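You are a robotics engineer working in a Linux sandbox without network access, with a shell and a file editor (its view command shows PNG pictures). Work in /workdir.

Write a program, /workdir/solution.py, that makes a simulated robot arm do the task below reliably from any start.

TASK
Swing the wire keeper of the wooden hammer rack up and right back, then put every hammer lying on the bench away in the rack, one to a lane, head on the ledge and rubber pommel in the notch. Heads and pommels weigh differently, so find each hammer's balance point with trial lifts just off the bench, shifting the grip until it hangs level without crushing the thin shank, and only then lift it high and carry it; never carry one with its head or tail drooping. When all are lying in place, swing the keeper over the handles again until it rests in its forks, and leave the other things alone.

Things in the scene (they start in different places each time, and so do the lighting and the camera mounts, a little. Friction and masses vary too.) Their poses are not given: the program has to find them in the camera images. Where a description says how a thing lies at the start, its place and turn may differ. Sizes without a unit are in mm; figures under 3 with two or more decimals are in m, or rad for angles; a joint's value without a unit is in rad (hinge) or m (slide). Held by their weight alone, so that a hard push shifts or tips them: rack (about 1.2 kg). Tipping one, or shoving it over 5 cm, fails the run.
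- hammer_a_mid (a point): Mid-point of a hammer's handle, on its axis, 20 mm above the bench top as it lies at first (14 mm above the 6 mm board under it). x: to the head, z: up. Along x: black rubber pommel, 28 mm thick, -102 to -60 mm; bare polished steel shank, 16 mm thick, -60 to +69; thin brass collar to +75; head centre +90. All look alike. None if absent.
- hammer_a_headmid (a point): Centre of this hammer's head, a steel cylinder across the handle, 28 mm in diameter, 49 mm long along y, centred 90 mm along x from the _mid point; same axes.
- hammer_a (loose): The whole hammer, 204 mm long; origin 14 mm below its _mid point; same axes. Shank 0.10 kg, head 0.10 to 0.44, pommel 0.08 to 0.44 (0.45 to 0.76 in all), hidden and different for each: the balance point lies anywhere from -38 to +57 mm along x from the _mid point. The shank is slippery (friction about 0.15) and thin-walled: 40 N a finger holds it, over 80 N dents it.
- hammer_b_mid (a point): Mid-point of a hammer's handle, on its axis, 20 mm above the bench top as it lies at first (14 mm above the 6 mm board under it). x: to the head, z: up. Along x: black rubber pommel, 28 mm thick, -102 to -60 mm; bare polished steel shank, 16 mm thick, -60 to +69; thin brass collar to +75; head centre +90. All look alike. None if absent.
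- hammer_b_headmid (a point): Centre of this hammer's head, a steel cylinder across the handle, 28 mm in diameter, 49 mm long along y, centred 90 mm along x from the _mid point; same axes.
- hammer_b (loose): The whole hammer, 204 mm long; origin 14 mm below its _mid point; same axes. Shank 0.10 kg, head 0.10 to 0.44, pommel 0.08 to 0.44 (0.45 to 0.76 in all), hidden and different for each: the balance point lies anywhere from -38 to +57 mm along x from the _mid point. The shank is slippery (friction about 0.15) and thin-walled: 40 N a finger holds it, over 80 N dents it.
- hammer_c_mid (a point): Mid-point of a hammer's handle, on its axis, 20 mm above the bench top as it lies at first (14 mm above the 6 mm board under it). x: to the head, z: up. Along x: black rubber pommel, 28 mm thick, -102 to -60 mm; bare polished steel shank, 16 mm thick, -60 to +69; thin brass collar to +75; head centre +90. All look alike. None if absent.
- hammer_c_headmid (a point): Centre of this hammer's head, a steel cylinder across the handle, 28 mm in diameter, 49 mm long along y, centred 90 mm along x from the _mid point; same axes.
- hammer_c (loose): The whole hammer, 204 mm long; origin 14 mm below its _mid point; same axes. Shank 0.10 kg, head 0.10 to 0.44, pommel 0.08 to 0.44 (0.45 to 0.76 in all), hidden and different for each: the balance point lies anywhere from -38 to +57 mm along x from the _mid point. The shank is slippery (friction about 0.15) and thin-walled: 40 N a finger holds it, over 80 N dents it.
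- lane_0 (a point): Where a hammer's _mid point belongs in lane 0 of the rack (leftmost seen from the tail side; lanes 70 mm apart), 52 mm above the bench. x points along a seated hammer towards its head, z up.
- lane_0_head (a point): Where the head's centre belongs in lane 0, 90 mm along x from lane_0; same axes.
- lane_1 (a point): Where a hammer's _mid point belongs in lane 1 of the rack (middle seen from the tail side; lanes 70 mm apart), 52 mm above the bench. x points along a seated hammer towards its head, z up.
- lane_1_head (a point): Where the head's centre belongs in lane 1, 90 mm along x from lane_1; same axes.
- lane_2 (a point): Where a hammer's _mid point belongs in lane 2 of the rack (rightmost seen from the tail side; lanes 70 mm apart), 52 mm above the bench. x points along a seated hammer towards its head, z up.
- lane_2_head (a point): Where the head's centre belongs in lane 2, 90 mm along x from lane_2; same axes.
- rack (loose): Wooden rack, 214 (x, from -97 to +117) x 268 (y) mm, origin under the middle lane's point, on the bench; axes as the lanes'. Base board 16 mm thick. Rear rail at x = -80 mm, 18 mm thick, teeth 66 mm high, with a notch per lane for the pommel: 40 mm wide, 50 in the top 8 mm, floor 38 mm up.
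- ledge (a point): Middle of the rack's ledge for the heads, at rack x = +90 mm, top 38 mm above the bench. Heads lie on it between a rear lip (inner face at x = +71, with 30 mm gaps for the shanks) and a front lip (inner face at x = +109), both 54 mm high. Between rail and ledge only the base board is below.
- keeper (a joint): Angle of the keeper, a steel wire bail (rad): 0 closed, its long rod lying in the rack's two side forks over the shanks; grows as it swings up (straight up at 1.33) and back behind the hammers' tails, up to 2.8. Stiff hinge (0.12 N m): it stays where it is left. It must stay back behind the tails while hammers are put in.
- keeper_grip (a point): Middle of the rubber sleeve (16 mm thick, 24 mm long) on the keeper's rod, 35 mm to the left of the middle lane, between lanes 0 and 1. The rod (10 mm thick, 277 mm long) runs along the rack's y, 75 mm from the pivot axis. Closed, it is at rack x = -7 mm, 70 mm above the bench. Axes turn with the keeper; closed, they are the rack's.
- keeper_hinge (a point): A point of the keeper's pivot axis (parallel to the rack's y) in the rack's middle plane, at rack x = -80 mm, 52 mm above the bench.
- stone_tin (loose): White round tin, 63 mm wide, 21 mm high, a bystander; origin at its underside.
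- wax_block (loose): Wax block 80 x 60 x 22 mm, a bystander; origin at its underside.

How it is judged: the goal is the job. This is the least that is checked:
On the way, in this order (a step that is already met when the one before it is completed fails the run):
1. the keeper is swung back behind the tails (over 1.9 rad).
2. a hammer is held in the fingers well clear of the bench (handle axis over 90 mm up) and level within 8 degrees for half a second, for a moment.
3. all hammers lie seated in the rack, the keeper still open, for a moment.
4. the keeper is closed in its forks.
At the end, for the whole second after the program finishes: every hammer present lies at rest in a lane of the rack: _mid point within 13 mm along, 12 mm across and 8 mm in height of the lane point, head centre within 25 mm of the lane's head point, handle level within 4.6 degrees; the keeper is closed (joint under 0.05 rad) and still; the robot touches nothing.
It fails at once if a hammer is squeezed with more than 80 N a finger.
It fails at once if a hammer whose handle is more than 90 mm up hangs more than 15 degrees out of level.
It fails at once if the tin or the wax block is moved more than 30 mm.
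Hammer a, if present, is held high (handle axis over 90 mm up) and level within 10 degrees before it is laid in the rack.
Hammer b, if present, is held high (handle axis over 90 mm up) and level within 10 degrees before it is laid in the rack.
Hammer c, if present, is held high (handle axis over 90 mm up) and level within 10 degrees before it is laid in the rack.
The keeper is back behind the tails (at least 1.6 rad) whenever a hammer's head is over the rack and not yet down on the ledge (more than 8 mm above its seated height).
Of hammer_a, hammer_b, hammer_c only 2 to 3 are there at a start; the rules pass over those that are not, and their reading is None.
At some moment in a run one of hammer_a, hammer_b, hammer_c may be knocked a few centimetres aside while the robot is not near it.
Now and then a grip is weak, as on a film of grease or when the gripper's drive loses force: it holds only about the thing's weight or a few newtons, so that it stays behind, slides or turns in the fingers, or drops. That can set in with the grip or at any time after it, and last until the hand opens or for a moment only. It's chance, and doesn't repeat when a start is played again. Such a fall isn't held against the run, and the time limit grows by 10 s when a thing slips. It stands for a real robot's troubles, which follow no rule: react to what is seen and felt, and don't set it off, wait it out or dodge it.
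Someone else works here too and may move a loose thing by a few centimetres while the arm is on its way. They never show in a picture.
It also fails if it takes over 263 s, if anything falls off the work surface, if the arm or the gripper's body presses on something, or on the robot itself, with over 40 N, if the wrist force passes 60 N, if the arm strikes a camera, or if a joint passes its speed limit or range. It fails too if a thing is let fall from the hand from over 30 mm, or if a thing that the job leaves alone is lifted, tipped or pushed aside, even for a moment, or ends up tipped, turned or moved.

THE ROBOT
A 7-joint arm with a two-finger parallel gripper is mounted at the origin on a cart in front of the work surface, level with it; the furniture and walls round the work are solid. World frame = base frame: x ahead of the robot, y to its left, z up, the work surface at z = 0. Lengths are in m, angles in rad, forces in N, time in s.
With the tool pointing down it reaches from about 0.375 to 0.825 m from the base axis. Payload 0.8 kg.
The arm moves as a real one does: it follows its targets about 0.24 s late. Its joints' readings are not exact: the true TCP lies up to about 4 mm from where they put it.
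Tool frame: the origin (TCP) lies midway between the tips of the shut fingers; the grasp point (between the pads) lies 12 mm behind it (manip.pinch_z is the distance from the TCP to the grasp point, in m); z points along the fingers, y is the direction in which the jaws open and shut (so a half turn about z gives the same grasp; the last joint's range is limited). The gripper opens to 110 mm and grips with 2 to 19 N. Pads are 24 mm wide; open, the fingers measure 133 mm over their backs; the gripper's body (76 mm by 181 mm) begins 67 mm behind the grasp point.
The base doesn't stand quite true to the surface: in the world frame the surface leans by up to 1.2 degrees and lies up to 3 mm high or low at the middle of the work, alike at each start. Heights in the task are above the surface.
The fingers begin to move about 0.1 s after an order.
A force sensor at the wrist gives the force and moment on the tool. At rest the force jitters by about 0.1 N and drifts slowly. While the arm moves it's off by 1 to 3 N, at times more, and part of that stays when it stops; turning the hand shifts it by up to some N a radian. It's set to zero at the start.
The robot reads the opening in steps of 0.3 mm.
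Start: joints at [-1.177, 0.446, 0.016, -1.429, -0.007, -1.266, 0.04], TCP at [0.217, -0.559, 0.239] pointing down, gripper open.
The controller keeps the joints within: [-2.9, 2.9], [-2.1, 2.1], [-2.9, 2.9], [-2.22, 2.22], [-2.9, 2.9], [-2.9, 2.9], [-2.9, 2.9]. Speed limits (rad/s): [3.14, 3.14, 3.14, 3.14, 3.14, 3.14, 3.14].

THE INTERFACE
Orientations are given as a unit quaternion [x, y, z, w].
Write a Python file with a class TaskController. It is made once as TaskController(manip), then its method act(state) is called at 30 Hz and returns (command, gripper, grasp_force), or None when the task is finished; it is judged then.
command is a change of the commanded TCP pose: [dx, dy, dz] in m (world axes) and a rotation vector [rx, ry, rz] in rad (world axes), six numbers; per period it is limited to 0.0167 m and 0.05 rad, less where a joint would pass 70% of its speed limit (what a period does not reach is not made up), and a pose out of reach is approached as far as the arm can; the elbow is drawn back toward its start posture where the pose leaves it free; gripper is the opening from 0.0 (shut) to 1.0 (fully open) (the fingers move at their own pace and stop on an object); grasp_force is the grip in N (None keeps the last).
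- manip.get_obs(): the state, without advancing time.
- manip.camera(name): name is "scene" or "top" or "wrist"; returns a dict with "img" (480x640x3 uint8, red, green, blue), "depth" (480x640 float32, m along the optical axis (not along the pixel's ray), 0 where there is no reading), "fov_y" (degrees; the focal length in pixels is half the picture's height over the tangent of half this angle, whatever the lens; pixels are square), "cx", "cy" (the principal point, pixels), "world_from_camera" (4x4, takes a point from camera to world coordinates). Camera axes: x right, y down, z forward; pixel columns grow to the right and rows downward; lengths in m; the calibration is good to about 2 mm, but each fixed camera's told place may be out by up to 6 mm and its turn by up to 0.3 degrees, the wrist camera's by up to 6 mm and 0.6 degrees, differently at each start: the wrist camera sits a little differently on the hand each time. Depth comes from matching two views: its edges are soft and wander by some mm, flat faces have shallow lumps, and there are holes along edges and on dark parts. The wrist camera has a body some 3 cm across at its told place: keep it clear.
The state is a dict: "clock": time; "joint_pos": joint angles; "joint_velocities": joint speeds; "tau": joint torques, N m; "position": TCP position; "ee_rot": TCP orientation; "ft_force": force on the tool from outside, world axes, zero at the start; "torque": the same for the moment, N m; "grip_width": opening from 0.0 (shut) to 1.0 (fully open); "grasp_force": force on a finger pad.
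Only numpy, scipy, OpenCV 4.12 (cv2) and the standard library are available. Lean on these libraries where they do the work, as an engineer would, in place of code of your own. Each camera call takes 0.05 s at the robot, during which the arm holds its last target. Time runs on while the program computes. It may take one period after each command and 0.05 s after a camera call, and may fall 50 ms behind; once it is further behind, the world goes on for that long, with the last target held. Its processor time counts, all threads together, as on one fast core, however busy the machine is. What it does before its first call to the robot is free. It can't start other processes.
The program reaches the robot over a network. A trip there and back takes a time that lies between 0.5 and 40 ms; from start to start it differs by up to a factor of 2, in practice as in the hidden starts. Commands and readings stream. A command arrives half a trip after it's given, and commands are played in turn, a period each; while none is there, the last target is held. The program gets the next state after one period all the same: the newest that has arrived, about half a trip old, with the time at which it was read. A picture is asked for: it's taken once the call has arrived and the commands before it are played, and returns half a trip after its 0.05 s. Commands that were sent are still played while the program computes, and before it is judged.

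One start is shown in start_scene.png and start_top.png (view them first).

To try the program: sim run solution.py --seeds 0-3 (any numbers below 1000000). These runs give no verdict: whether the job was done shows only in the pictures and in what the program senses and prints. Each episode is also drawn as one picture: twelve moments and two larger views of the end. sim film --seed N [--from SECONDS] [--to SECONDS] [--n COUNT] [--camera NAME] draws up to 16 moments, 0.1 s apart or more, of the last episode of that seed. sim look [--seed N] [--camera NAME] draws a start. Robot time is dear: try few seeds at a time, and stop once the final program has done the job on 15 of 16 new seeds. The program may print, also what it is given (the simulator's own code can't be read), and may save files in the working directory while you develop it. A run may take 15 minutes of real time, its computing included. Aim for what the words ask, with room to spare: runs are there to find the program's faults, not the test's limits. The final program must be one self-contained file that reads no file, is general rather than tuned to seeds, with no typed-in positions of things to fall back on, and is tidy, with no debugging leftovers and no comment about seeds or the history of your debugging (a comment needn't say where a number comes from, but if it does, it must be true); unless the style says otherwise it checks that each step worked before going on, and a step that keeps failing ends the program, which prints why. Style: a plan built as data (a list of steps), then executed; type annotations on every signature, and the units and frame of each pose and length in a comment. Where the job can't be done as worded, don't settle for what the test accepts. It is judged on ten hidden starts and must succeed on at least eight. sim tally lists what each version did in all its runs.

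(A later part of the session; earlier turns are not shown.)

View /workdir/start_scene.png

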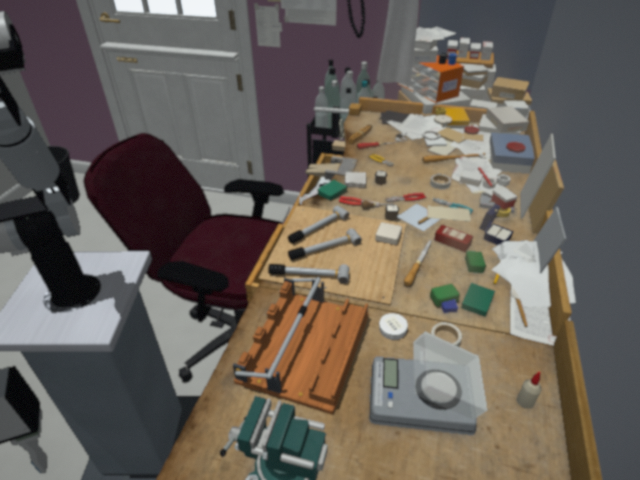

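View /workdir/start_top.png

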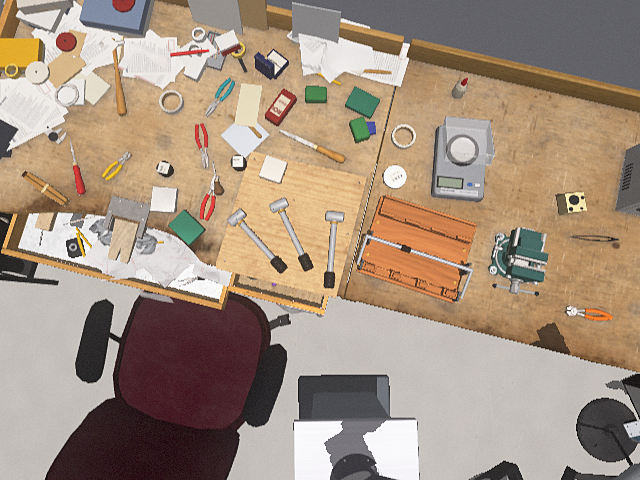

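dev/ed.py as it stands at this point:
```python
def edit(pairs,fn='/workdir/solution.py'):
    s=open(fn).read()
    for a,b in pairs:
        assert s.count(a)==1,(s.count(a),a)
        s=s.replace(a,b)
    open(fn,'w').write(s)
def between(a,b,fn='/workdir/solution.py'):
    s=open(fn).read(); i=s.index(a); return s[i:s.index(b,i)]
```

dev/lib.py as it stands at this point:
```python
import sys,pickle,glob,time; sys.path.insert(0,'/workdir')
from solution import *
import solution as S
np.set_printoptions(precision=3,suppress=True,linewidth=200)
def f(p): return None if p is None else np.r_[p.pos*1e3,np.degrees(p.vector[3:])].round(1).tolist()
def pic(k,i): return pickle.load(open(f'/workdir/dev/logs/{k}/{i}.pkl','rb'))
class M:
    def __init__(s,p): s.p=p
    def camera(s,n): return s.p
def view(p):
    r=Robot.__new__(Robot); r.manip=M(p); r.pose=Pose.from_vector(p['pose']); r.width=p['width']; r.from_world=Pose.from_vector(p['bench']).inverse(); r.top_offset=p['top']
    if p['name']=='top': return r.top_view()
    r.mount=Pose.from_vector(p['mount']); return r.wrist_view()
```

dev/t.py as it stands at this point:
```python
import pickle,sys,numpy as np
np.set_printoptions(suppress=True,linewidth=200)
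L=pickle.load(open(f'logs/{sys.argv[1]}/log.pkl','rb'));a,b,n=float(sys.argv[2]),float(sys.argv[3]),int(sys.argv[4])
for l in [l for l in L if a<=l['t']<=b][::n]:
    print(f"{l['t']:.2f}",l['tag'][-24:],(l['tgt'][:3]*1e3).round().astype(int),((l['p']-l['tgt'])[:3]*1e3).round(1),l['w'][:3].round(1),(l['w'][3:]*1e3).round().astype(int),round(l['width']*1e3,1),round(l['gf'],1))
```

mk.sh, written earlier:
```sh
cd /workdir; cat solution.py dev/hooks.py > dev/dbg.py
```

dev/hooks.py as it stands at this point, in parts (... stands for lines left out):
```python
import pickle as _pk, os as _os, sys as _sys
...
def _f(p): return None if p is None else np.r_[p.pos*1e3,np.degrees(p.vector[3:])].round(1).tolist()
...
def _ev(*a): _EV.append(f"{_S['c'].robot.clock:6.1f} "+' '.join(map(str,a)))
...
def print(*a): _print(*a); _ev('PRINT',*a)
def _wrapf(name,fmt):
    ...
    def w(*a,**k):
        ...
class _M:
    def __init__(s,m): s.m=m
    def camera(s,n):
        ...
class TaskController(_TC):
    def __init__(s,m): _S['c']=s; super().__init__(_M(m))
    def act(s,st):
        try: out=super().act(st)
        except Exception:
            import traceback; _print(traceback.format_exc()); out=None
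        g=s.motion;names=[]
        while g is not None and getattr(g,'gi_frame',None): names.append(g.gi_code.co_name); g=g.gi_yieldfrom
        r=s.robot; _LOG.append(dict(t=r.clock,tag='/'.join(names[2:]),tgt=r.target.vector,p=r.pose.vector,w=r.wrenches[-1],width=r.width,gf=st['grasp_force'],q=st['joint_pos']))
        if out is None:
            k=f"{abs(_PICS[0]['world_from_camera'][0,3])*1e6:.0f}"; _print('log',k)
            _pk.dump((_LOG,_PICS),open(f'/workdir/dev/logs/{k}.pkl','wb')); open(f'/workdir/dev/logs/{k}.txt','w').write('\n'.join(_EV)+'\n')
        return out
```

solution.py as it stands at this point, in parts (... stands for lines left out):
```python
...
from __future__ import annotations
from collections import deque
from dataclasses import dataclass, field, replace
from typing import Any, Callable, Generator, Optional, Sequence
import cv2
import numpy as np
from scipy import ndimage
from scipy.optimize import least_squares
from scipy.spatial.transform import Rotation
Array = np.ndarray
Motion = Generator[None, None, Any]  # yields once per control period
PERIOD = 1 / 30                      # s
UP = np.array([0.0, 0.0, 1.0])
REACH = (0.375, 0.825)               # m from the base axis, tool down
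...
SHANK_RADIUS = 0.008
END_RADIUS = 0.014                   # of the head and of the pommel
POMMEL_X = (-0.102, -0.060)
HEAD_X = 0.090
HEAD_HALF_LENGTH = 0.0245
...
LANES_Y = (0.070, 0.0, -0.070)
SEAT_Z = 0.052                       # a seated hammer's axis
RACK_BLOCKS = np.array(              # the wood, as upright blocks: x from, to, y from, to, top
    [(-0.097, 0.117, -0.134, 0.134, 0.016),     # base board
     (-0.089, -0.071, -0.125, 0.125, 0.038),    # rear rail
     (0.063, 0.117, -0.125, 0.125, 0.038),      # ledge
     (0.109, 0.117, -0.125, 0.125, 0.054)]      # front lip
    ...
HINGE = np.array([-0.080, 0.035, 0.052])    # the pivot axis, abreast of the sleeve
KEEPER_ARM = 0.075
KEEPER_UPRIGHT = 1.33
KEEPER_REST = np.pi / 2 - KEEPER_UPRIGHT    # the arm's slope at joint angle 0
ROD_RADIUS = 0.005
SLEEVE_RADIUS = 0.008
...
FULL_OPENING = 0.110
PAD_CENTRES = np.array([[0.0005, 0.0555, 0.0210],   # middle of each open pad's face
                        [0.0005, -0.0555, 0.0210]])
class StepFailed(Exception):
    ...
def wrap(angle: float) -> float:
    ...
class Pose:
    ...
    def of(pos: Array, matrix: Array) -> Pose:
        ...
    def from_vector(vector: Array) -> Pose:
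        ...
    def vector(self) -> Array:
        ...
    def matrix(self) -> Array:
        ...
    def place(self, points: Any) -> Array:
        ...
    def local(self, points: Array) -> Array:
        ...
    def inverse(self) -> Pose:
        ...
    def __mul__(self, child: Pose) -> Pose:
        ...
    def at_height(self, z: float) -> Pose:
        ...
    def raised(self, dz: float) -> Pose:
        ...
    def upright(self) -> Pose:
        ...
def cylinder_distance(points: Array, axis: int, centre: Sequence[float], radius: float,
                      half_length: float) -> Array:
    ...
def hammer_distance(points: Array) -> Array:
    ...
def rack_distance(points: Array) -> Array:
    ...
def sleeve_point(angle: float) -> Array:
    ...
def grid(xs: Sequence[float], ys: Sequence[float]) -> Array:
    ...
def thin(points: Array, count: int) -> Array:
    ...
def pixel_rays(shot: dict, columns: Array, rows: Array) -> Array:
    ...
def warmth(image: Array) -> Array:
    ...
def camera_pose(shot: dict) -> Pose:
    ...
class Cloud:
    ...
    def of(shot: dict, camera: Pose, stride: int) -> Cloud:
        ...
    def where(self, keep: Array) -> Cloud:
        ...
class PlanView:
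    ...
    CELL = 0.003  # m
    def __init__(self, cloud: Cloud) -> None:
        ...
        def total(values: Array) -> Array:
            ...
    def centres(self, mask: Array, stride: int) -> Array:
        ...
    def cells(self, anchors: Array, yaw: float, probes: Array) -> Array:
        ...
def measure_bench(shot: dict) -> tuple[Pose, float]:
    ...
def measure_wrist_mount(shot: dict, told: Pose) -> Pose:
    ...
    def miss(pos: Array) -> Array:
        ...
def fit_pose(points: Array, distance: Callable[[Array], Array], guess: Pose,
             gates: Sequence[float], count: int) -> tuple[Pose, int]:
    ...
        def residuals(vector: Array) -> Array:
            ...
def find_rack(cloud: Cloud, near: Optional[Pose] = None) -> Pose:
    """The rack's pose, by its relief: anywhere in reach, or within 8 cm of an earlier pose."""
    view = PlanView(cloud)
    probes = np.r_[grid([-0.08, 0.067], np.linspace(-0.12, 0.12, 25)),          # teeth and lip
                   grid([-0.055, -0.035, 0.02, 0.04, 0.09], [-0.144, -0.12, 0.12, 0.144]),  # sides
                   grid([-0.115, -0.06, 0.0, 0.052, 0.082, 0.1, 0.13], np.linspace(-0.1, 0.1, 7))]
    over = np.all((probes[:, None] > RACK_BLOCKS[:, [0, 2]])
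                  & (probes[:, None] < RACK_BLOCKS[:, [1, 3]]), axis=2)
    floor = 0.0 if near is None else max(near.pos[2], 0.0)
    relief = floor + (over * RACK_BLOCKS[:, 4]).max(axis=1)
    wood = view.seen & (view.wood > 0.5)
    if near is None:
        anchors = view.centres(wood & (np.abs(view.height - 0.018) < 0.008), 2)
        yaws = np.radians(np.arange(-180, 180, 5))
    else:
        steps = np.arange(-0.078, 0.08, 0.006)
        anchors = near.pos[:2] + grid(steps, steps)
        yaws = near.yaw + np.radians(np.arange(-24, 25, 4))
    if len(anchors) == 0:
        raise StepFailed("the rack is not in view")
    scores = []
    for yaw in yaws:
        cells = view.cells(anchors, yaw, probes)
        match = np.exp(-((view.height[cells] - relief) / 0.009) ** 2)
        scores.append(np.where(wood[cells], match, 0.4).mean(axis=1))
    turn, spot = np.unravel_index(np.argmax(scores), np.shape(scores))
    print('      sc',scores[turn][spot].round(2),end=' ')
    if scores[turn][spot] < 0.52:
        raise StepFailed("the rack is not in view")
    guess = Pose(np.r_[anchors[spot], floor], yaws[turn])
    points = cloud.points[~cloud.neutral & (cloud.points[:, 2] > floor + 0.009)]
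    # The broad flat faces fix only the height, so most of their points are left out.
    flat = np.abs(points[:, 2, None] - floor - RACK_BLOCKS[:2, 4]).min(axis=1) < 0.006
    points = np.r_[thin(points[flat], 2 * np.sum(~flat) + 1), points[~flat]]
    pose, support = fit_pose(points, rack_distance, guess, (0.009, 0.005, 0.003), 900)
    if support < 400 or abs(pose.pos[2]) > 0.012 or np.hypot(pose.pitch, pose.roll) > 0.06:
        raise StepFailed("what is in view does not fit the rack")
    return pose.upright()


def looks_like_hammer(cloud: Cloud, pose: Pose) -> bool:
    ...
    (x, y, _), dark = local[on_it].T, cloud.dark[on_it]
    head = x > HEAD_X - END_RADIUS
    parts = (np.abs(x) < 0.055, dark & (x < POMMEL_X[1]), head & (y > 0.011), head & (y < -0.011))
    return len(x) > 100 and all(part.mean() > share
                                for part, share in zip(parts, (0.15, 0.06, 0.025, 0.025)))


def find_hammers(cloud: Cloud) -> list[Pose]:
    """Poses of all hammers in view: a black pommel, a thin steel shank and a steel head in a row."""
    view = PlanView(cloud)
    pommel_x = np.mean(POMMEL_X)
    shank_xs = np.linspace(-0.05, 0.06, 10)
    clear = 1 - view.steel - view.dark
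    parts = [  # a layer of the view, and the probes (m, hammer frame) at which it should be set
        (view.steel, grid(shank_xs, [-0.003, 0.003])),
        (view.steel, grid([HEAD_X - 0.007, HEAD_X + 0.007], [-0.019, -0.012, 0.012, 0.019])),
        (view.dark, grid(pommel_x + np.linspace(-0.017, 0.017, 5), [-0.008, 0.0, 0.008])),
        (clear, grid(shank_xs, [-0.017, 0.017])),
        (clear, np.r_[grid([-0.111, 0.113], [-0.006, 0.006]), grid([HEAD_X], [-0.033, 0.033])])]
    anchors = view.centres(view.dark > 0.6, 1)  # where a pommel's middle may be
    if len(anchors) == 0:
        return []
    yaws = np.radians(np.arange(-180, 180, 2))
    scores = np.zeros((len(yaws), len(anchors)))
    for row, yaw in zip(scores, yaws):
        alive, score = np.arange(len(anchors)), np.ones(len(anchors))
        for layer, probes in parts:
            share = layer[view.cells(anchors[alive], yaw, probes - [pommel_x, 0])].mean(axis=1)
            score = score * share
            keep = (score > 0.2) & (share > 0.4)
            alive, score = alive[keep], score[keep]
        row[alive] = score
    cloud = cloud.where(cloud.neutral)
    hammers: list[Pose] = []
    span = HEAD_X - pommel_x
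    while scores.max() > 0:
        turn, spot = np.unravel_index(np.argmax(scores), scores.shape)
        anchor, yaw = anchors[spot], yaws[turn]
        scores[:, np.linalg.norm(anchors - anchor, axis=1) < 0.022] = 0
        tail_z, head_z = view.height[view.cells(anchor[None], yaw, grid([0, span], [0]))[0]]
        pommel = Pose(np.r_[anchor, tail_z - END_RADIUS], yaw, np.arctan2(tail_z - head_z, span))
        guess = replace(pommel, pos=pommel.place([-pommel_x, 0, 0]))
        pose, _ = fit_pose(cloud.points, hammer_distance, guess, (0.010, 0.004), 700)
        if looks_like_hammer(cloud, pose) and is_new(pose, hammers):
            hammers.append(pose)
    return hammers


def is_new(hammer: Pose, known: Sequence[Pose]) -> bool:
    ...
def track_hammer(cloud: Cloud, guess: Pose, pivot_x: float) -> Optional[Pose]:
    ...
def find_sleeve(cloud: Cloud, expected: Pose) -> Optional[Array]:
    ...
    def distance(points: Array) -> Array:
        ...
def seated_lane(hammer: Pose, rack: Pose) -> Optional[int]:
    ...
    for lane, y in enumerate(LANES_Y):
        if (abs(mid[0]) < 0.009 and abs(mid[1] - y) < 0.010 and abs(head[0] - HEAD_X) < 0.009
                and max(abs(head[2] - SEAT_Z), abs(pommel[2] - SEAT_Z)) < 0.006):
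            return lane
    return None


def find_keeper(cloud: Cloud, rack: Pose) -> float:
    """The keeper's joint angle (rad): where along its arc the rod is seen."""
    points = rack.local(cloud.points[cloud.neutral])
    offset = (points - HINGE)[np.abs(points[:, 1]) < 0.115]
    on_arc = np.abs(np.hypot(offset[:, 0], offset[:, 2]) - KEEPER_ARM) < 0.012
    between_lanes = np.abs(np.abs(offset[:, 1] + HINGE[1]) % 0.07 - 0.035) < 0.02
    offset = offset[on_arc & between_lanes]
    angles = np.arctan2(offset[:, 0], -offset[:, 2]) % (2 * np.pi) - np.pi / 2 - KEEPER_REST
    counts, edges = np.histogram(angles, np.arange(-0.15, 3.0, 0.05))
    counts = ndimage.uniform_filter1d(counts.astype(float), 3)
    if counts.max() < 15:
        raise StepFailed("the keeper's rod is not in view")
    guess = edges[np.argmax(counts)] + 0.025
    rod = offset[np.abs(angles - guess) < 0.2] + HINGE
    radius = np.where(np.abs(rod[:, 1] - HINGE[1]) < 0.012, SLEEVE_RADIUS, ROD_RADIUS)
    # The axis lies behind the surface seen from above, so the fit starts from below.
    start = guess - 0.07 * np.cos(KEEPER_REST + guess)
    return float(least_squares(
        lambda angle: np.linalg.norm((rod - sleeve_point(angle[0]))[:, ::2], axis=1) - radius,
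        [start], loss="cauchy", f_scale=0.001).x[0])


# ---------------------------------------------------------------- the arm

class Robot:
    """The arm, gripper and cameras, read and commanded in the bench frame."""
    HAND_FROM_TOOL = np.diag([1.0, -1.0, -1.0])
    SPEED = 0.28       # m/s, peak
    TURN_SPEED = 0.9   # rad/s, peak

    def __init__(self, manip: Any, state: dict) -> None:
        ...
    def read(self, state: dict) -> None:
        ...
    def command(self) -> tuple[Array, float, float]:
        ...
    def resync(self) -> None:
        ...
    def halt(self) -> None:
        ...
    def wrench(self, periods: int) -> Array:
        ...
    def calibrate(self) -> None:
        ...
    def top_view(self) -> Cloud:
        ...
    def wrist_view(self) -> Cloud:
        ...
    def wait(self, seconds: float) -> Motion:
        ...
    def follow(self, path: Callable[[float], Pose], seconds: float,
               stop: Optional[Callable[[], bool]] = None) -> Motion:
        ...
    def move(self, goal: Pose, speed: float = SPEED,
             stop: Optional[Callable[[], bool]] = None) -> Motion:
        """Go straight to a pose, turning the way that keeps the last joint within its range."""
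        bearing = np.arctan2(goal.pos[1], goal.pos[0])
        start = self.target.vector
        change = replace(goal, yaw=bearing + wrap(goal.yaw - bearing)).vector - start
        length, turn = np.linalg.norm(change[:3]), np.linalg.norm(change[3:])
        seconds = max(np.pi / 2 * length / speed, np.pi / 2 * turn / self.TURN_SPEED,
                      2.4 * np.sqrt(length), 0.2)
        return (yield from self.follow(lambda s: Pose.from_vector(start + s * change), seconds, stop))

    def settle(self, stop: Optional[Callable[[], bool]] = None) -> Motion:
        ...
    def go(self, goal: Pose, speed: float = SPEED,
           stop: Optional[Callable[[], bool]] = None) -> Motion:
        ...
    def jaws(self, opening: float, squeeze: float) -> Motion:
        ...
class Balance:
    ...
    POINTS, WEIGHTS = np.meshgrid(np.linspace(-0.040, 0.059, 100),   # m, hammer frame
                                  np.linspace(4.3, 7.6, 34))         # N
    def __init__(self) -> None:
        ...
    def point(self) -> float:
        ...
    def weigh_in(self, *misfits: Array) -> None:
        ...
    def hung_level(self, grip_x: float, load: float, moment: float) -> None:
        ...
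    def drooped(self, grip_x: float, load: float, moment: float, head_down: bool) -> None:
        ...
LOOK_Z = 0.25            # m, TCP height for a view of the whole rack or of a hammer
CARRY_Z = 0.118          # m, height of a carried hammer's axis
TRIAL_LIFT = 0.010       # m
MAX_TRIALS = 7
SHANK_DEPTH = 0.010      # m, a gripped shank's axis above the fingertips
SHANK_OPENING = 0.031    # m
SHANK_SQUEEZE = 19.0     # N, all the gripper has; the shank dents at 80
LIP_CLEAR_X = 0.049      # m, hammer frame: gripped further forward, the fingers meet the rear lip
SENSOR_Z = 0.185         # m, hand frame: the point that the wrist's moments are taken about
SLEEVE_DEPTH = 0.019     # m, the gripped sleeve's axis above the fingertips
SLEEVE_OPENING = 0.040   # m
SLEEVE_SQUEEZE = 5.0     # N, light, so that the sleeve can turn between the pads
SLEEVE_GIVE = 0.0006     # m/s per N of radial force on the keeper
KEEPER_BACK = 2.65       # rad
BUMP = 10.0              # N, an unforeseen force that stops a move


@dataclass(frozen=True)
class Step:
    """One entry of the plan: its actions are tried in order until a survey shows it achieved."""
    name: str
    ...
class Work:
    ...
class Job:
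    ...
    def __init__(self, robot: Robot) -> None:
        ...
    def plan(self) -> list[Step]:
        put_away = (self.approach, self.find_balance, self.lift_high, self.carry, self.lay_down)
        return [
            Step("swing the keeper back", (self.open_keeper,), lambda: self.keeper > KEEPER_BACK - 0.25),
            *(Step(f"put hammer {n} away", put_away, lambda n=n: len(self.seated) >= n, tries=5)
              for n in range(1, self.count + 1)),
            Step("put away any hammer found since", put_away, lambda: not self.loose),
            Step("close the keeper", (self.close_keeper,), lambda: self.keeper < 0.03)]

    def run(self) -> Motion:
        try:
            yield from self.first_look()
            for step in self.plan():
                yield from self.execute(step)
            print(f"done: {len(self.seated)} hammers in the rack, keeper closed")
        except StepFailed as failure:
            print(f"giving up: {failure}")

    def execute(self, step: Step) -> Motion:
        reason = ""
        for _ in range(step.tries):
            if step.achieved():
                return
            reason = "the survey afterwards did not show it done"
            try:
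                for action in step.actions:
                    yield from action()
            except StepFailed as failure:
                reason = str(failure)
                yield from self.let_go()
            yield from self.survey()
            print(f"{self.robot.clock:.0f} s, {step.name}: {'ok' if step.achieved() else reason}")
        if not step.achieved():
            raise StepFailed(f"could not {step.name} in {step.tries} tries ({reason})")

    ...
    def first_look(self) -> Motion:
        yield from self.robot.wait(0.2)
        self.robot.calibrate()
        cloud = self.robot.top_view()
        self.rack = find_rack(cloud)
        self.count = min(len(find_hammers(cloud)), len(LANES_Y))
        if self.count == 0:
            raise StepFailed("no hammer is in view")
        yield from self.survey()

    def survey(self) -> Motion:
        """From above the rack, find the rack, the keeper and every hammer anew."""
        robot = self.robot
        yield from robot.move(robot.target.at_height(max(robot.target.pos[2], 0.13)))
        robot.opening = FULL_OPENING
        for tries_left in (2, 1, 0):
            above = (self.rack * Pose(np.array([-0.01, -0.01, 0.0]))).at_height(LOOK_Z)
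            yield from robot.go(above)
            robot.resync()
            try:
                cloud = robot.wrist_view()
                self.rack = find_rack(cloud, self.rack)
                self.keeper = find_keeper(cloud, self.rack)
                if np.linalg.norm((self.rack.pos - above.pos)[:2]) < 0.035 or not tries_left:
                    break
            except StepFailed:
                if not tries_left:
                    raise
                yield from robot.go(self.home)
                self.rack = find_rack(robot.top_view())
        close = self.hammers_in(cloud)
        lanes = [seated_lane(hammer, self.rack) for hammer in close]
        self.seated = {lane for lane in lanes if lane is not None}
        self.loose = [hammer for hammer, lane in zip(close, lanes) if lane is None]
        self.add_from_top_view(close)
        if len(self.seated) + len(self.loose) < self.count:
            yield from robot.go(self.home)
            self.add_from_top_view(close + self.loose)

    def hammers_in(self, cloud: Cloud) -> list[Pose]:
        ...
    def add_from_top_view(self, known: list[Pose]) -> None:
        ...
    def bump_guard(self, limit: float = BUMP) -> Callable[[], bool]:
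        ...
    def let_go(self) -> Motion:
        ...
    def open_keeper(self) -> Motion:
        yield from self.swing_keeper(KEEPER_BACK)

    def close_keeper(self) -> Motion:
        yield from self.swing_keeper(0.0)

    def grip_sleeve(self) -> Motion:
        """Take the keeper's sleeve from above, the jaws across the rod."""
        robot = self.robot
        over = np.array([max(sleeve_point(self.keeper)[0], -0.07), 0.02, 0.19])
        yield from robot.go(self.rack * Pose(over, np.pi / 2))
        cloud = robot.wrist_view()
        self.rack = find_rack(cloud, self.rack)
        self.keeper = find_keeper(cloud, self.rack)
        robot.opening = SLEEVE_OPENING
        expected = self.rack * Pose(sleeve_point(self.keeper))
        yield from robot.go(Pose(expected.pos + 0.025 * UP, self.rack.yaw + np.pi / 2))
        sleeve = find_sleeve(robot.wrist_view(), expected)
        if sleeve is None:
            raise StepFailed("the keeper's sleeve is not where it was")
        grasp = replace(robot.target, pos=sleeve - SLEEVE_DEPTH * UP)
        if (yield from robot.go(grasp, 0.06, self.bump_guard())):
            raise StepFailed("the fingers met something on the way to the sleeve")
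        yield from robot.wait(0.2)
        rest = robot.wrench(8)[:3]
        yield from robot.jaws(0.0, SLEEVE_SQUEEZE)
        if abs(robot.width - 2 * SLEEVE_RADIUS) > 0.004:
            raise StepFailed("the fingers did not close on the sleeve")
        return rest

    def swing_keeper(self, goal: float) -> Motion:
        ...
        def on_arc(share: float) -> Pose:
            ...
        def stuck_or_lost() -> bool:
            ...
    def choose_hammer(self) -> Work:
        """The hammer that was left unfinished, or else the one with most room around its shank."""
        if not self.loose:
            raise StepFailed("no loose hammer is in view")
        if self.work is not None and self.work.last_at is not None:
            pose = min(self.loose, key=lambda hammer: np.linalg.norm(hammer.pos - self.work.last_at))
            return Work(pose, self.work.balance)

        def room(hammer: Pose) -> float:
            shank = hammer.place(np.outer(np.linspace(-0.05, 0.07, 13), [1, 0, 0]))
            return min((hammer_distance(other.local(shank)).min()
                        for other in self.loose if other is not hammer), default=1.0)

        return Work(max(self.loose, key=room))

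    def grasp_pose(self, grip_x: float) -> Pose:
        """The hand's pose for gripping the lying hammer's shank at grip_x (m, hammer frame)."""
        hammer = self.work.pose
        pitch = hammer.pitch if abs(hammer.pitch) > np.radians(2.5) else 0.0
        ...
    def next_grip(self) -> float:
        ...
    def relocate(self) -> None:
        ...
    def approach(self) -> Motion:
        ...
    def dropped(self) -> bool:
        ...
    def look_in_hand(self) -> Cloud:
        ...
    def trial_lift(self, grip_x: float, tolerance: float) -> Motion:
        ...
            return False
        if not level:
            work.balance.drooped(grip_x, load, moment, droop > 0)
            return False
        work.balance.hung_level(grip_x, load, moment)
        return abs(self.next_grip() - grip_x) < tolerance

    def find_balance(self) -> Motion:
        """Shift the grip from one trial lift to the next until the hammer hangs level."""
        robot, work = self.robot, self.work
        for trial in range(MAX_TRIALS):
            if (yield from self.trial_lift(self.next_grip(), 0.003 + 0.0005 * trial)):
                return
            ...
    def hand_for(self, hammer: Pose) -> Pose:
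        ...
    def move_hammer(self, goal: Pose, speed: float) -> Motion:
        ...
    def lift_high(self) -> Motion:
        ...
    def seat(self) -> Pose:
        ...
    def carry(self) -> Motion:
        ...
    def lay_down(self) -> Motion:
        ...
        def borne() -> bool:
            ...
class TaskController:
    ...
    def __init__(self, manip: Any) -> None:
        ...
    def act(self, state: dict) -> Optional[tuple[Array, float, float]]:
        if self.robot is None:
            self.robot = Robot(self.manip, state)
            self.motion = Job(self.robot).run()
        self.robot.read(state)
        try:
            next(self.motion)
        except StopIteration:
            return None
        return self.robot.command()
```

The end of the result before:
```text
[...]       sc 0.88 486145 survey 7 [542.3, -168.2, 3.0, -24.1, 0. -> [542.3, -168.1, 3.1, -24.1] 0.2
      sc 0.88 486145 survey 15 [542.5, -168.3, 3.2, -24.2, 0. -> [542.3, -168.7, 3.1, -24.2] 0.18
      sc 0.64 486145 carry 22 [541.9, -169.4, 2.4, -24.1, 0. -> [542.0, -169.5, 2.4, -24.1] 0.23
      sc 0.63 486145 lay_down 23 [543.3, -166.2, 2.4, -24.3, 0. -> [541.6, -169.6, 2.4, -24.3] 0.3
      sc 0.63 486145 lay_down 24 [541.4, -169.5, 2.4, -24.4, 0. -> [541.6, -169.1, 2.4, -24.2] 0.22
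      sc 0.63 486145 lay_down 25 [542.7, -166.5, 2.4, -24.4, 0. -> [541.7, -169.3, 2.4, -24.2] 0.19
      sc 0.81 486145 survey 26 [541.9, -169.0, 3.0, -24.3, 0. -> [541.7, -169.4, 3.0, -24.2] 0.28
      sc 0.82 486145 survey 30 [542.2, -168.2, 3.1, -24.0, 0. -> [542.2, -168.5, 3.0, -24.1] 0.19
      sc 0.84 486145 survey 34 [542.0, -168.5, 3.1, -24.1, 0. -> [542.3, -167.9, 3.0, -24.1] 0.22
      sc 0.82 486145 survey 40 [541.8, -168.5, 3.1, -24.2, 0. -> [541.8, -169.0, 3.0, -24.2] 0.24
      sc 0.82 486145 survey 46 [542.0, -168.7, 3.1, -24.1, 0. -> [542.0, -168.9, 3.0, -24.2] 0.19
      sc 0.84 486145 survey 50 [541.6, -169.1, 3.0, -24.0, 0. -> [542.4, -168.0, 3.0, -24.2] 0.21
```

```bash
cd /workdir/dev; python3 - <<'E'
from ed import *
edit([
("    print('      sc',scores[turn][spot].round(2),end=' ')\n    if scores[turn][spot] < 0.52:","    if scores[turn][spot] < 0.5:"),
(between("    def run(self)","    def execute"),'''    def finished(self) -> bool:
        return len(self.seated) >= self.count and not self.loose and self.keeper < KEEPER_SHUT

    def run(self) -> Motion:
        try:
            yield from self.first_look()
            for _ in range(2):  # a second pass if a hammer was knocked out of its lane at the end
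                for step in self.plan():
                    yield from self.execute(step)
                if self.finished():
                    print(f"done: {len(self.seated)} hammers in the rack, keeper closed")
                    return
            raise StepFailed("the hammers do not stay in their lanes")
        except StepFailed as failure:
            print(f"giving up: {failure}")

'''),
("lambda: self.keeper < 0.03)]","lambda: self.keeper < KEEPER_SHUT)]"),
("BUMP = 10.0 ","KEEPER_SHUT = 0.03       # rad, below which it counts as lying in its forks\nBUMP = 10.0 "),
('"""The hammer that was left unfinished, or else the one with most room around its shank."""','"""The hammer left unfinished, or one lying on top of things, or the one with most room."""'),
("Work(max(self.loose, key=room))","Work(max(self.loose, key=lambda hammer: (hammer.pos[2] > 0.036, room(hammer))))"),
('''"""Take the keeper's sleeve from above, the jaws across the rod."""''','''"""Take the keeper's sleeve from above; returns the force (N) read before touching it."""'''),
('''        start = self.target.vector
        change = replace(goal''','''        if abs(wrap(goal.yaw - bearing)) > self.MAX_TWIST:
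            raise StepFailed("the hand cannot turn that far")
        start = self.target.vector
        change = replace(goal'''),
("    TURN_SPEED = 0.9   # rad/s, peak\n","    TURN_SPEED = 0.9   # rad/s, peak\n    MAX_TWIST = 2.7    # rad, the hand's x axis away from straight out\n"),
('''            self.robot = Robot(self.manip, state)
''','''            try:
                self.robot = Robot(self.manip, state)
            except StepFailed as failure:
                print(f"giving up: {failure}")
                return None
'''),
("        self.add_from_top_view(close)\n        if len","        if len(close) < len(LANES_Y):\n            self.add_from_top_view(close)\n        if len"),
])
edit([("        if out is None:\n","        if r.clock>258: out=None\n        if out is None:\n")],'hooks.py')
E
sh mk.sh; cd ..; time sim run dev/dbg.py --seeds 1,3,4,5
```

```text
seed 1: ran (139.42 s, 4.48 s of it while the program computed)
  peaks (forces smoothed over 0.04 s; joint_speed as a share of its limit): {'wrist_N': 10.4, 'joint_speed': 0.27}; upsets: ['hammer_b knocked at 43.3 s']
  printed:
    25 s, swing the keeper back: ok
       trial at +9 mm: droop +6.6 deg, load 4.2 N, moment +0.119 N m
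       trial at +46 mm: droop +0.2 deg, load 6.5 N, moment +0.035 N m
    52 s, put hammer 1 away: ok
       trial at +9 mm: droop +6.8 deg, load 5.8 N, moment +0.094 N m
       trial at +32 mm: droop +0.0 deg, load 6.5 N, moment +0.005 N m
    82 s, put hammer 2 away: ok
       trial at +9 mm: droop -5.3 deg, load 4.9 N, moment -0.075 N m
       trial at -20 mm: droop -2.7 deg, load 6.1 N, moment -0.087 N m
       trial at -32 mm: droop -0.0 deg, load 6.2 N, moment +0.013 N m
    117 s, put hammer 3 away: ok
    137 s, close the keeper: ok
    done: 3 hammers in the rack, keeper closed
    log 484391
    wall 295 cam 89 pics 43
seed 3: ran (152.9 s, 4.12 s of it while the program computed)
  peaks (forces smoothed over 0.04 s; joint_speed as a share of its limit): {'wrist_N': 10.39, 'joint_speed': 0.26}; upsets: ['hammer_a was moved 25 mm at 9.6 s', 'hammer_c knocked at 53.7 s']
  printed:
    25 s, swing the keeper back: ok
       trial at +10 mm: droop +6.9 deg, load 4.7 N, moment +0.133 N m
       trial at +44 mm: droop +0.1 deg, load 6.2 N, moment +0.008 N m
    55 s, put hammer 1 away: ok
       trial at +9 mm: droop +7.1 deg, load 4.1 N, moment +0.089 N m
       trial at +44 mm: droop +0.3 deg, load 6.2 N, moment +0.046 N m
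       trial at +49 mm: droop -0.0 deg, load 6.2 N, moment +0.017 N m
    89 s, put hammer 2 away: ok
    110 s, close the keeper: ok
    131 s, swing the keeper back: ok
    151 s, close the keeper: ok
    done: 2 hammers in the rack, keeper closed
    log 486145
    wall 323 cam 90 pics 43
seed 4: ran (107.24 s, 2.74 s of it while the program computed)
  peaks (forces smoothed over 0.04 s; joint_speed as a share of its limit): {'wrist_N': 10.8, 'joint_speed': 0.26}
  printed:
    25 s, swing the keeper back: ok
       trial at +8 mm: droop +0.2 deg, load 6.1 N, moment +0.041 N m
       trial at +15 mm: droop -0.0 deg, load 5.8 N, moment -0.006 N m
    55 s, put hammer 1 away: ok
       trial at +8 mm: droop -5.3 deg, load 5.7 N, moment -0.085 N m
       trial at -17 mm: droop -0.4 deg, load 6.3 N, moment -0.002 N m
    84 s, put hammer 2 away: ok
    105 s, close the keeper: ok
    done: 2 hammers in the rack, keeper closed
    log 486548
    wall 254 cam 105 pics 33
seed 5: ran (148.04 s, 4.89 s of it while the program computed)
  peaks (forces smoothed over 0.04 s; joint_speed as a share of its limit): {'wrist_N': 12.39, 'joint_speed': 0.27}; upsets: ['hammer_c knocked at 60.0 s']
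  printed:
    25 s, swing the keeper back: ok
       trial at +9 mm: droop +6.8 deg, load 5.3 N, moment +0.073 N m
       trial at +32 mm: droop +0.3 deg, load 6.0 N, moment +0.033 N m
       trial at +38 mm: droop +0.1 deg, load 6.2 N, moment -0.002 N m
    61 s, put hammer 1 away: ok
       trial at +10 mm: the hammer stayed behind
       trial at +9 mm: droop -5.0 deg, load 5.0 N, moment -0.103 N m
       trial at -22 mm: droop -0.7 deg, load 5.9 N, moment -0.023 N m
    93 s, put hammer 2 away: ok
       trial at +10 mm: droop +6.3 deg, load 4.1 N, moment +0.003 N m
       trial at +34 mm: droop +0.6 deg, load 6.3 N, moment +0.050 N m
       trial at +42 mm: droop -0.1 deg, load 6.3 N, moment +0.014 N m
    125 s, put hammer 3 away: ok
    146 s, close the keeper: ok
    done: 3 hammers in the rack, keeper closed
    log 461261
    wall 368 cam 109 pics 46
seed 1 drawn, picture: /workdir/pics/film_17_1.png
seed 3 drawn, picture: /workdir/pics/film_17_3.png
seed 4 drawn, picture: /workdir/pics/film_17_4.png
seed 5 drawn, picture: /workdir/pics/film_17_5.png
4 run

real	7m11.963s
user	0m0.045s
sys	0m0.028s
```

```bash
cd /workdir/dev; tail -22 logs/486145/ev.txt | cut -c1-200; grep -h mount logs/*/ev.txt; cat > st.py <<'E'
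from lib import *
import re,os
for d in sorted(glob.glob('logs/*/')):
    k=d.split('/')[1]
    if len(sys.argv)>1 and k not in sys.argv[1:]: continue
    ev=open(d+'ev.txt').read().splitlines(); L=pickle.load(open(d+'log.pkl','rb'))
    P=lambda v:Pose(np.array(v[:3])/1e3,*np.radians(v[3:])); racks=[]; ks=[]
    for l in ev:
        m=re.match(r'\s*(\S+) (\S+) (\S+) pic (\d+) (.*)',l)
        if not m: continue
        if m[2]=='find_rack' and m[3]=='survey': r=P(eval(m[5])); racks.append(r); sp=m[4]
        if m[2]=='find_keeper' and m[3]=='survey': ks.append(float(m[5]))
        if m[2]=='find_hammers' and racks and m[4]==sp: hs=[f(r.inverse()*P(v))[:5] for v in eval(m[5])]
    pk={}
    for l in L:
        for t in('swing_keeper','lay_down','find_balance','carry'):
            if t in l['tag']: pk[t]=max(pk.get(t,0),round(float(np.linalg.norm(l['w'][:3])),1))
    print(k,'rack shift',[round(float(np.linalg.norm((x.pos-racks[0].pos)[:2]))*1e3) for x in racks],'keeper',ks[0],ks[1],ks[-1],pk,'\n    ',hs)
E
python3 st.py; python3 t.py 484391 125 134 8
```

View /workdir/pics/film_17_1.png

```text
 109.9 find_rack survey pic 33 [542.0, -165.3, 3.2, -23.0, 0.0, 0.0]
 109.9 find_keeper survey pic 33 -0.008
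 109.9 find_hammers hammers_in pic 33 [[540.1, -164.5, 54.8, -22.3, 0.2, -0.5], [566.3, -94.6, 55.5, -22.8, 0.2, 0.4]]
 109.9 find_hammers hammers_in pic 34 [[566.6, -104.2, 46.4, -23.0, 0.2, 0.1], [543.7, -173.5, 67.8, -21.2, -13.5, -50.3]]
 109.9 PRINT 110 s, close the keeper: ok
 114.0 find_rack grip_sleeve pic 35 [540.8, -168.9, 2.6, -23.1, 0.0, 0.0]
 114.0 find_keeper grip_sleeve pic 35 -0.003
 116.0 find_sleeve grip_sleeve pic 36 [1.1 1.2 0.2]
 130.5 find_rack survey pic 37 [541.4, -165.5, 3.0, -23.1, 0.0, 0.0]
 130.5 find_keeper survey pic 37 2.659
 130.5 find_hammers hammers_in pic 37 [[539.7, -164.7, 54.6, -22.3, 0.3, 0.0], [566.1, -94.3, 55.4, -22.7, 0.2, 0.6]]
 130.5 find_hammers hammers_in pic 38 [[566.6, -104.1, 46.4, -21.5, 0.2, -8.2]]
 130.5 PRINT 131 s, swing the keeper back: ok
 135.2 find_rack grip_sleeve pic 39 [541.0, -169.3, 2.3, -23.0, 0.0, 0.0]
 135.2 find_keeper grip_sleeve pic 39 2.656
 136.9 find_sleeve grip_sleeve pic 40 [ 0.4 -0.8 -0.7]
 150.9 find_rack survey pic 41 [542.1, -165.2, 3.2, -23.0, 0.0, 0.0]
 150.9 find_keeper survey pic 41 -0.005
 150.9 find_hammers hammers_in pic 41 [[540.0, -164.8, 54.9, -22.4, 0.3, 0.0], [566.3, -94.3, 55.6, -22.7, 0.2, 0.4]]
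 150.9 find_hammers hammers_in pic 42 [[565.6, -102.9, 46.5, -22.1, -0.2, -5.8]]
 150.9 PRINT 151 s, close the keeper: ok
 150.9 PRINT done: 2 hammers in the rack, keeper closed
   0.3 measure_wrist_mount calibrate pic 1 [-4.3  2.2  4.1]
   0.3 measure_wrist_mount calibrate pic 1 [4.2 1.7 2.5]
   0.3 measure_wrist_mount calibrate pic 1 [ 2.3 -3.2  0.6]
   0.3 measure_wrist_mount calibrate pic 1 [-0.4  0.9 -1. ]
   0.3 measure_wrist_mount calibrate pic 1 [-1.2  0.8  6. ]
461261 rack shift [0, 1, 2, 1, 1, 2] keeper 0.235 2.739 -0.007 {'swing_keeper': 9.9, 'find_balance': 13.4, 'carry': 7.1, 'lay_down': 10.5} 
     [[0.1, 0.6, 51.6, -0.4, 0.1], [5.1, 63.7, 51.4, -0.2, 0.1], [-0.7, -69.7, 51.4, -0.2, 0.0]]
470945 rack shift [0, 1, 2, 2, 1, 1] keeper 0.323 2.629 -0.005 {'swing_keeper': 10.7, 'find_balance': 20.7, 'carry': 7.4, 'lay_down': 7.9} 
     [[0.2, 0.8, 51.5, -0.2, 0.1], [-5.2, 77.0, 51.1, -0.2, 0.1]]
484391 rack shift [0, 1, 1, 1, 0, 1] keeper 0.249 2.577 -0.007 {'swing_keeper': 11.1, 'find_balance': 6.8, 'carry': 7.2, 'lay_down': 10.8} 
     [[0.0, -1.4, 51.6, 0.0, 0.1], [0.1, -69.1, 51.5, -0.1, 0.0], [-0.3, 68.9, 51.5, 0.4, 0.1]]
486145 rack shift [0, 1, 3, 3, 3, 3, 4] keeper 0.312 2.724 -0.005 {'swing_keeper': 12.5, 'find_balance': 6.8, 'carry': 7.0, 'lay_down': 8.3} 
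     [[-2.1, -0.5, 51.7, 0.6, 0.3], [-5.4, 74.7, 52.4, 0.3, 0.2]]
486548 rack shift [0, 1, 0, 1, 1] keeper 0.143 2.768 -0.009 {'swing_keeper': 10.6, 'find_balance': 6.9, 'carry': 7.1, 'lay_down': 9.5} 
     [[-0.7, 0.1, 51.6, -0.2, 0.0], [0.1, 70.0, 51.8, 0.0, -0.1]]
125.03 er/grip_sleeve/go/settle [ 425 -100   60] [-0.1 -0.3  0.8] [0.  0.8 0.5] [ 26 -13   7] 40.1 0.0
125.29 _keeper/grip_sleeve/jaws [ 425 -100   60] [-0.6 -0.2  0.5] [-0.1  0.7  0.5] [26 -1 11] 40.1 0.0
125.56 _keeper/grip_sleeve/jaws [ 425 -100   60] [-1.  -0.2  0.2] [-0.1  0.7  0.3] [ 16 -13   2] 23.3 0.0
125.83 eper/swing_keeper/follow [ 425 -100   60] [-0.5 -0.3  0.1] [ 3.6 -0.6 -1.7] [-212 -629  -26] 15.9 5.0
126.09 eper/swing_keeper/follow [ 426 -101   62] [-1.5  0.  -1.4] [ 3.7 -0.8 -3.8] [-248 -646  -16] 15.9 5.0
126.36 eper/swing_keeper/follow [ 428 -101   65] [-2.8  0.5 -3.7] [ 2.4 -0.3 -3.9] [-148 -385  -24] 15.9 5.0
126.62 eper/swing_keeper/follow [ 430 -102   70] [-4.4  1.1 -7. ] [-0.2  0.9 -3.1] [ 42   4 -22] 15.9 5.0
126.89 eper/swing_keeper/follow [ 433 -103   77] [-5.3  1.5 -7.7] [-2.7  2.1 -1.8] [256 503 -17] 15.9 5.0
127.16 eper/swing_keeper/follow [ 437 -105   85] [-6.3  1.9 -8.4] [-5.6  3.2 -0. ] [425 904 -29] 15.9 5.0
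127.42 eper/swing_keeper/follow [ 443 -107   93] [-7.5  2.4 -9. ] [-5.2  2.7  0.4] [301 872 -17] 15.9 5.0
127.69 eper/swing_keeper/follow [ 450 -109  102] [-8.5  2.9 -8.7] [-5.   0.4  0.4] [-62 921  -1] 15.9 5.0
127.96 eper/swing_keeper/follow [ 460 -112  109] [-9.3  3.3 -7.2] [-2.3  1.4 -1.6] [149 451 -26] 15.9 5.0
128.22 eper/swing_keeper/follow [ 471 -116  115] [-10.9   3.6  -4.2] [ 1.5  1.7 -7.5] [ 138 -279  -22] 15.9 5.0
128.49 eper/swing_keeper/follow [ 483 -120  118] [-13.3   4.5  -2.8] [-3.   3.9  2. ] [558 567 -30] 15.9 5.0
128.76 eper/swing_keeper/follow [ 495 -125  121] [-13.2   4.2  -1.1] [-2.7  3.3  3.2] [470 537 -23] 15.9 5.0
129.03 eper/swing_keeper/follow [ 507 -129  118] [-13.4   4.    3.1] [-2.4  2.7  2.5] [373 442 -27] 15.9 5.0
129.29 eper/swing_keeper/follow [ 519 -133  113] [-13.1   3.8   5.9] [-1.6  2.2  1.7] [265 398   7] 15.9 5.0
129.56 eper/swing_keeper/follow [ 529 -137  106] [-11.9   3.4   8.1] [-2.   1.6  2. ] [182 359 -15] 15.9 5.0
129.82 eper/swing_keeper/follow [ 538 -140   98] [-10.5   3.    9.7] [-1.9  1.2  2. ] [105 324 -27] 15.9 5.0
130.09 eper/swing_keeper/follow [ 546 -142   89] [-8.7  2.3 10.4] [-1.6  0.9  1.7] [ 39 339 -17] 15.9 5.0
130.36 eper/swing_keeper/follow [ 551 -144   81] [-6.8  1.7 10.4] [-1.6  0.8  1.4] [ 18 360 -11] 15.9 5.0
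130.62 eper/swing_keeper/follow [ 555 -146   73] [-4.8  1.  10.1] [-1.8  0.7  1.7] [-37 355 -31] 15.9 5.0
130.89 eper/swing_keeper/follow [ 558 -147   66] [-3.4  0.6  8.9] [-1.8  0.8  1.7] [-81 346 -32] 15.9 5.0
131.16 eper/swing_keeper/follow [ 560 -147   60] [-2.2  0.3  7.4] [-1.9  0.1  1.4] [-95 333 -27] 15.9 5.0
131.43 eper/swing_keeper/follow [ 561 -148   56] [-1.3  0.   5.5] [-1.8  0.3  1.7] [-95 349 -39] 15.9 5.0
131.69 eper/swing_keeper/follow [ 562 -148   54] [-0.6 -0.1  3.5] [-1.8  0.2  1.9] [-89 360 -25] 15.9 5.0
131.96 eper/swing_keeper/settle [ 562 -148   53] [-0.4 -0.1  2.7] [-5.7  1.8  7.9] [183 951  -2] 15.9 5.0
132.22 keeper/swing_keeper/jaws [ 561 -148   56] [ 0. -0. -0.] [-6.6  2.1  8.6] [ 264 1097   -3] 15.9 5.0
132.49 keeper/swing_keeper/jaws [ 561 -148   56] [ 1.7  0.7 -0.2] [-0.1  0.9  0.1] [ 14 -15  14] 32.4 0.0
132.76 swing_keeper/move/follow [ 561 -148   57] [ 0.7  0.1 -2.2] [-0.4  0.9  0.3] [ 24 -10  12] 40.1 0.0
133.03 swing_keeper/move/follow [ 561 -148   88] [ -1.3   0.1 -30.5] [-0.1  0.8 -0.5] [20  5  2] 40.1 0.0
133.29 survey/move/follow [ 561 -148  103] [  0.4  -0.4 -18.9] [0.3 1.3 0.6] [15 -1 13] 40.1 0.0
133.56 survey/move/follow [ 561 -148  129] [ -0.4  -0.6 -26.7] [-0.1  0.8 -0.3] [11 -5 20] 40.1 0.0
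133.82 survey/go/move/follow [ 561 -149  132] [ 0.9  0.2 -6.5] [-0.4  0.8  0.5] [21 -5 12] 43.8 0.0
```

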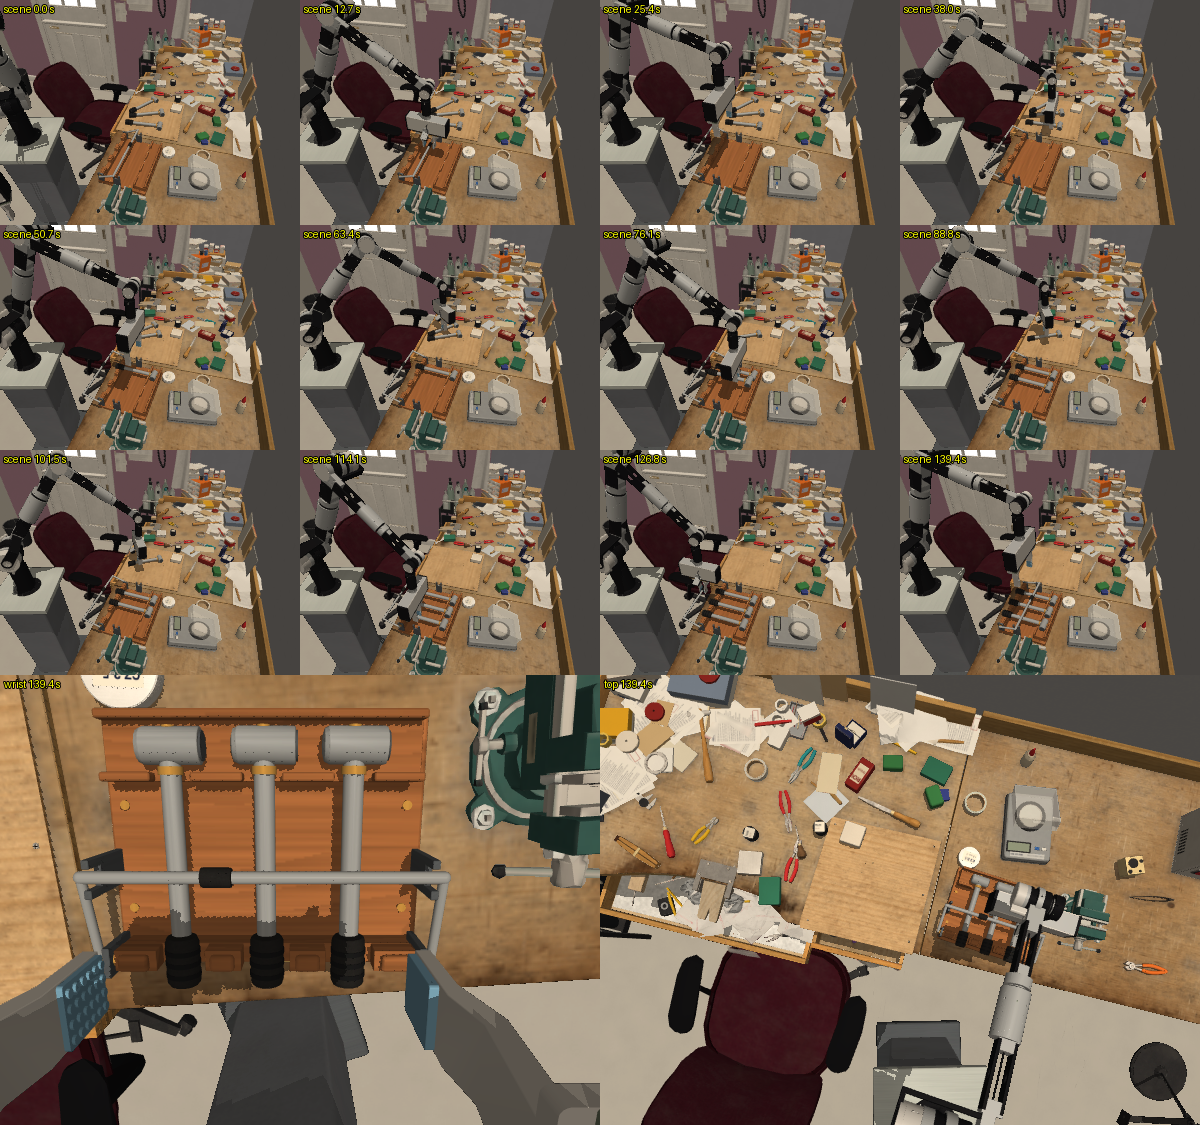

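```bash
cd /workdir/dev; python3 - <<'E'
from lib import *
import re
for k in ('461261','484391','486145','486548'):
    L=pickle.load(open(f'logs/{k}/log.pkl','rb')); ev=open(f'logs/{k}/ev.txt').read()
    v=eval(re.search(r'find_rack survey pic \d+ (.*)',ev)[1]); R=Pose(np.array(v[:3])/1e3,np.radians(v[3]))
    for nm in('open_keeper/swing_keeper/follow','close_keeper/swing_keeper/follow'):
        X=[l for l in L if nm in l['tag']]; X=[l for l in X if l['t']<X[0]['t']+9]
        F=np.array([l['w'][:3]@R.matrix for l in X]); n=len(F)//9*9; F=F[:n].reshape(-1,9,3).mean(1)
        print(k,nm[:5]);
        for a in range(3): print('   ','xyz'[a],' '.join(f'{x:5.1f}' for x in F[:,a]))
E
```

```text
461261 open_
    x   2.9   3.2   2.5  -1.1  -1.4  -1.0  -0.0   1.1   2.4   3.1   2.5   2.0   1.9   2.0   1.9   1.9   1.9   1.7   2.0
    y  -0.8  -0.9  -1.0  -1.2  -1.2  -1.6  -1.9  -2.4  -3.0  -3.5  -3.6  -3.9  -3.2  -2.1  -0.9  -0.2   0.6   0.9   1.1
    z  -1.7  -1.7  -2.3  -4.6  -5.2  -5.7  -5.4  -4.3  -2.3   0.4   3.3   3.2   1.9   1.1   1.5   1.4   1.3   1.4   1.5
461261 close
    x   3.3   3.4   2.4   0.3  -2.2  -4.8  -5.1  -4.8  -1.7  -0.3  -3.4  -2.8  -2.2  -1.8  -1.5  -1.5  -1.6  -1.3  -1.4  -1.1  -1.2
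    y  -0.7  -0.7  -0.6  -0.3  -0.1  -0.2  -0.1  -1.2   1.4   1.6   1.7   1.0   0.1  -0.3  -0.5  -0.6  -0.5  -0.5  -0.4  -0.3   0.1
    z  -0.6  -3.4  -3.7  -3.3  -2.4  -1.1  -0.2   0.4  -2.3  -5.0   2.1   2.4   1.8   1.6   1.6   1.4   1.2   1.2   1.2   1.4   1.4
484391 open_
    x   4.6   4.8   5.6   2.8   2.8   4.1   4.6   4.6   3.1   2.3   1.3  -1.0  -1.9  -3.2  -3.6  -4.0  -3.9  -3.5
    y   0.7   0.7   0.8   0.4   0.1   0.2   0.2  -0.0   0.3   0.2   0.2   0.1  -0.1  -0.4  -1.3  -2.3  -2.8  -3.3
    z  -0.4  -0.1   0.3  -1.4  -1.0   0.5   2.3   3.7   3.3   2.4   3.5   5.9   5.0   5.0   4.4   4.0   3.2   2.7
484391 close
    x   3.7   3.6   1.3  -1.8  -5.3  -5.7  -5.0  -2.1  -0.0  -4.0  -3.5  -2.8  -2.6  -2.3  -2.0  -2.1  -1.9  -1.9  -1.8  -1.8
    y   0.5   0.4   0.5   0.8   1.3   0.9  -1.0   0.5   1.9   2.6   2.1   1.6   1.2   0.6   0.4   0.0  -0.2  -0.3  -0.5  -0.4
    z  -2.1  -4.0  -3.5  -2.4  -0.5   0.4   0.6  -2.6  -5.7   2.6   2.9   2.1   1.7   1.9   1.6   1.5   1.7   1.6   1.5   1.7
486145 open_
    x   2.3   2.7   1.4  -1.2  -1.3  -0.7   0.1   1.3   2.1   2.4   1.1   0.5   1.6   1.5   1.3   1.4   1.5   1.6
    y  -0.3  -0.6  -1.1  -1.9  -2.4  -2.7  -3.1  -3.6  -4.6  -4.8  -3.9  -3.4  -2.3  -1.0   0.3   1.1   1.9   2.0
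    z  -1.9  -1.7  -2.7  -4.9  -5.3  -5.3  -5.0  -4.0  -2.2   0.4   4.5   3.5   1.3   1.0   1.3   1.2   1.3   1.0
486145 close
    x   4.0   4.3   3.0   0.1  -3.6  -5.6  -5.0  -4.7  -3.6   0.0  -3.4  -3.1  -2.4  -2.1  -1.9  -1.9  -1.7  -1.7  -1.8  -1.8  -1.7
    y   0.3   0.3   0.4   0.7   0.4  -0.3  -1.8  -2.4   0.4   1.2   1.4   1.2   0.9   0.8   0.9   0.9   1.0   1.0   1.1   1.0   0.6
    z  -1.0  -3.7  -4.0  -3.3  -2.0  -0.6  -0.3   0.2  -0.9  -6.2   1.3   2.2   1.9   1.7   1.7   1.2   1.4   1.3   1.3   1.5   1.4
486548 open_
    x   3.7   4.2   4.6  -0.1  -1.0  -1.3  -1.0  -0.2   1.0   2.1   3.3   1.7   1.4   2.4   2.3   2.2   2.2   1.9   2.2   2.9
    y   0.5   0.3   0.1  -0.9  -1.1  -1.2  -1.2  -1.3  -1.4  -1.3  -1.6  -1.3  -1.3  -0.7  -0.1   0.1   0.4   0.9   1.2   1.5
    z  -1.5  -1.4  -1.3  -3.6  -4.8  -5.6  -5.9  -5.9  -5.2  -3.1   0.7   4.5   3.4   1.4   1.3   1.3   1.2   1.4   1.4   1.3
486548 close
    x   4.8   5.1   4.2   1.8  -1.6  -4.6  -3.9  -4.0  -2.8   1.6  -2.2  -2.5  -1.9  -1.7  -1.2  -1.2  -1.1  -1.0  -0.9  -0.7  -0.9
    y   0.7   0.7   0.9   1.0   0.9   0.1  -1.6  -1.6   1.3   1.6   1.8   1.5   1.4   0.7   0.7   0.8   0.5   0.4   0.2   0.2   0.0
    z  -1.1  -3.5  -3.8  -3.5  -2.5  -0.9  -0.4   0.1  -0.5  -6.7  -0.1   2.4   1.9   1.7   1.6   1.4   1.3   1.1   1.4   1.3   1.2
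```

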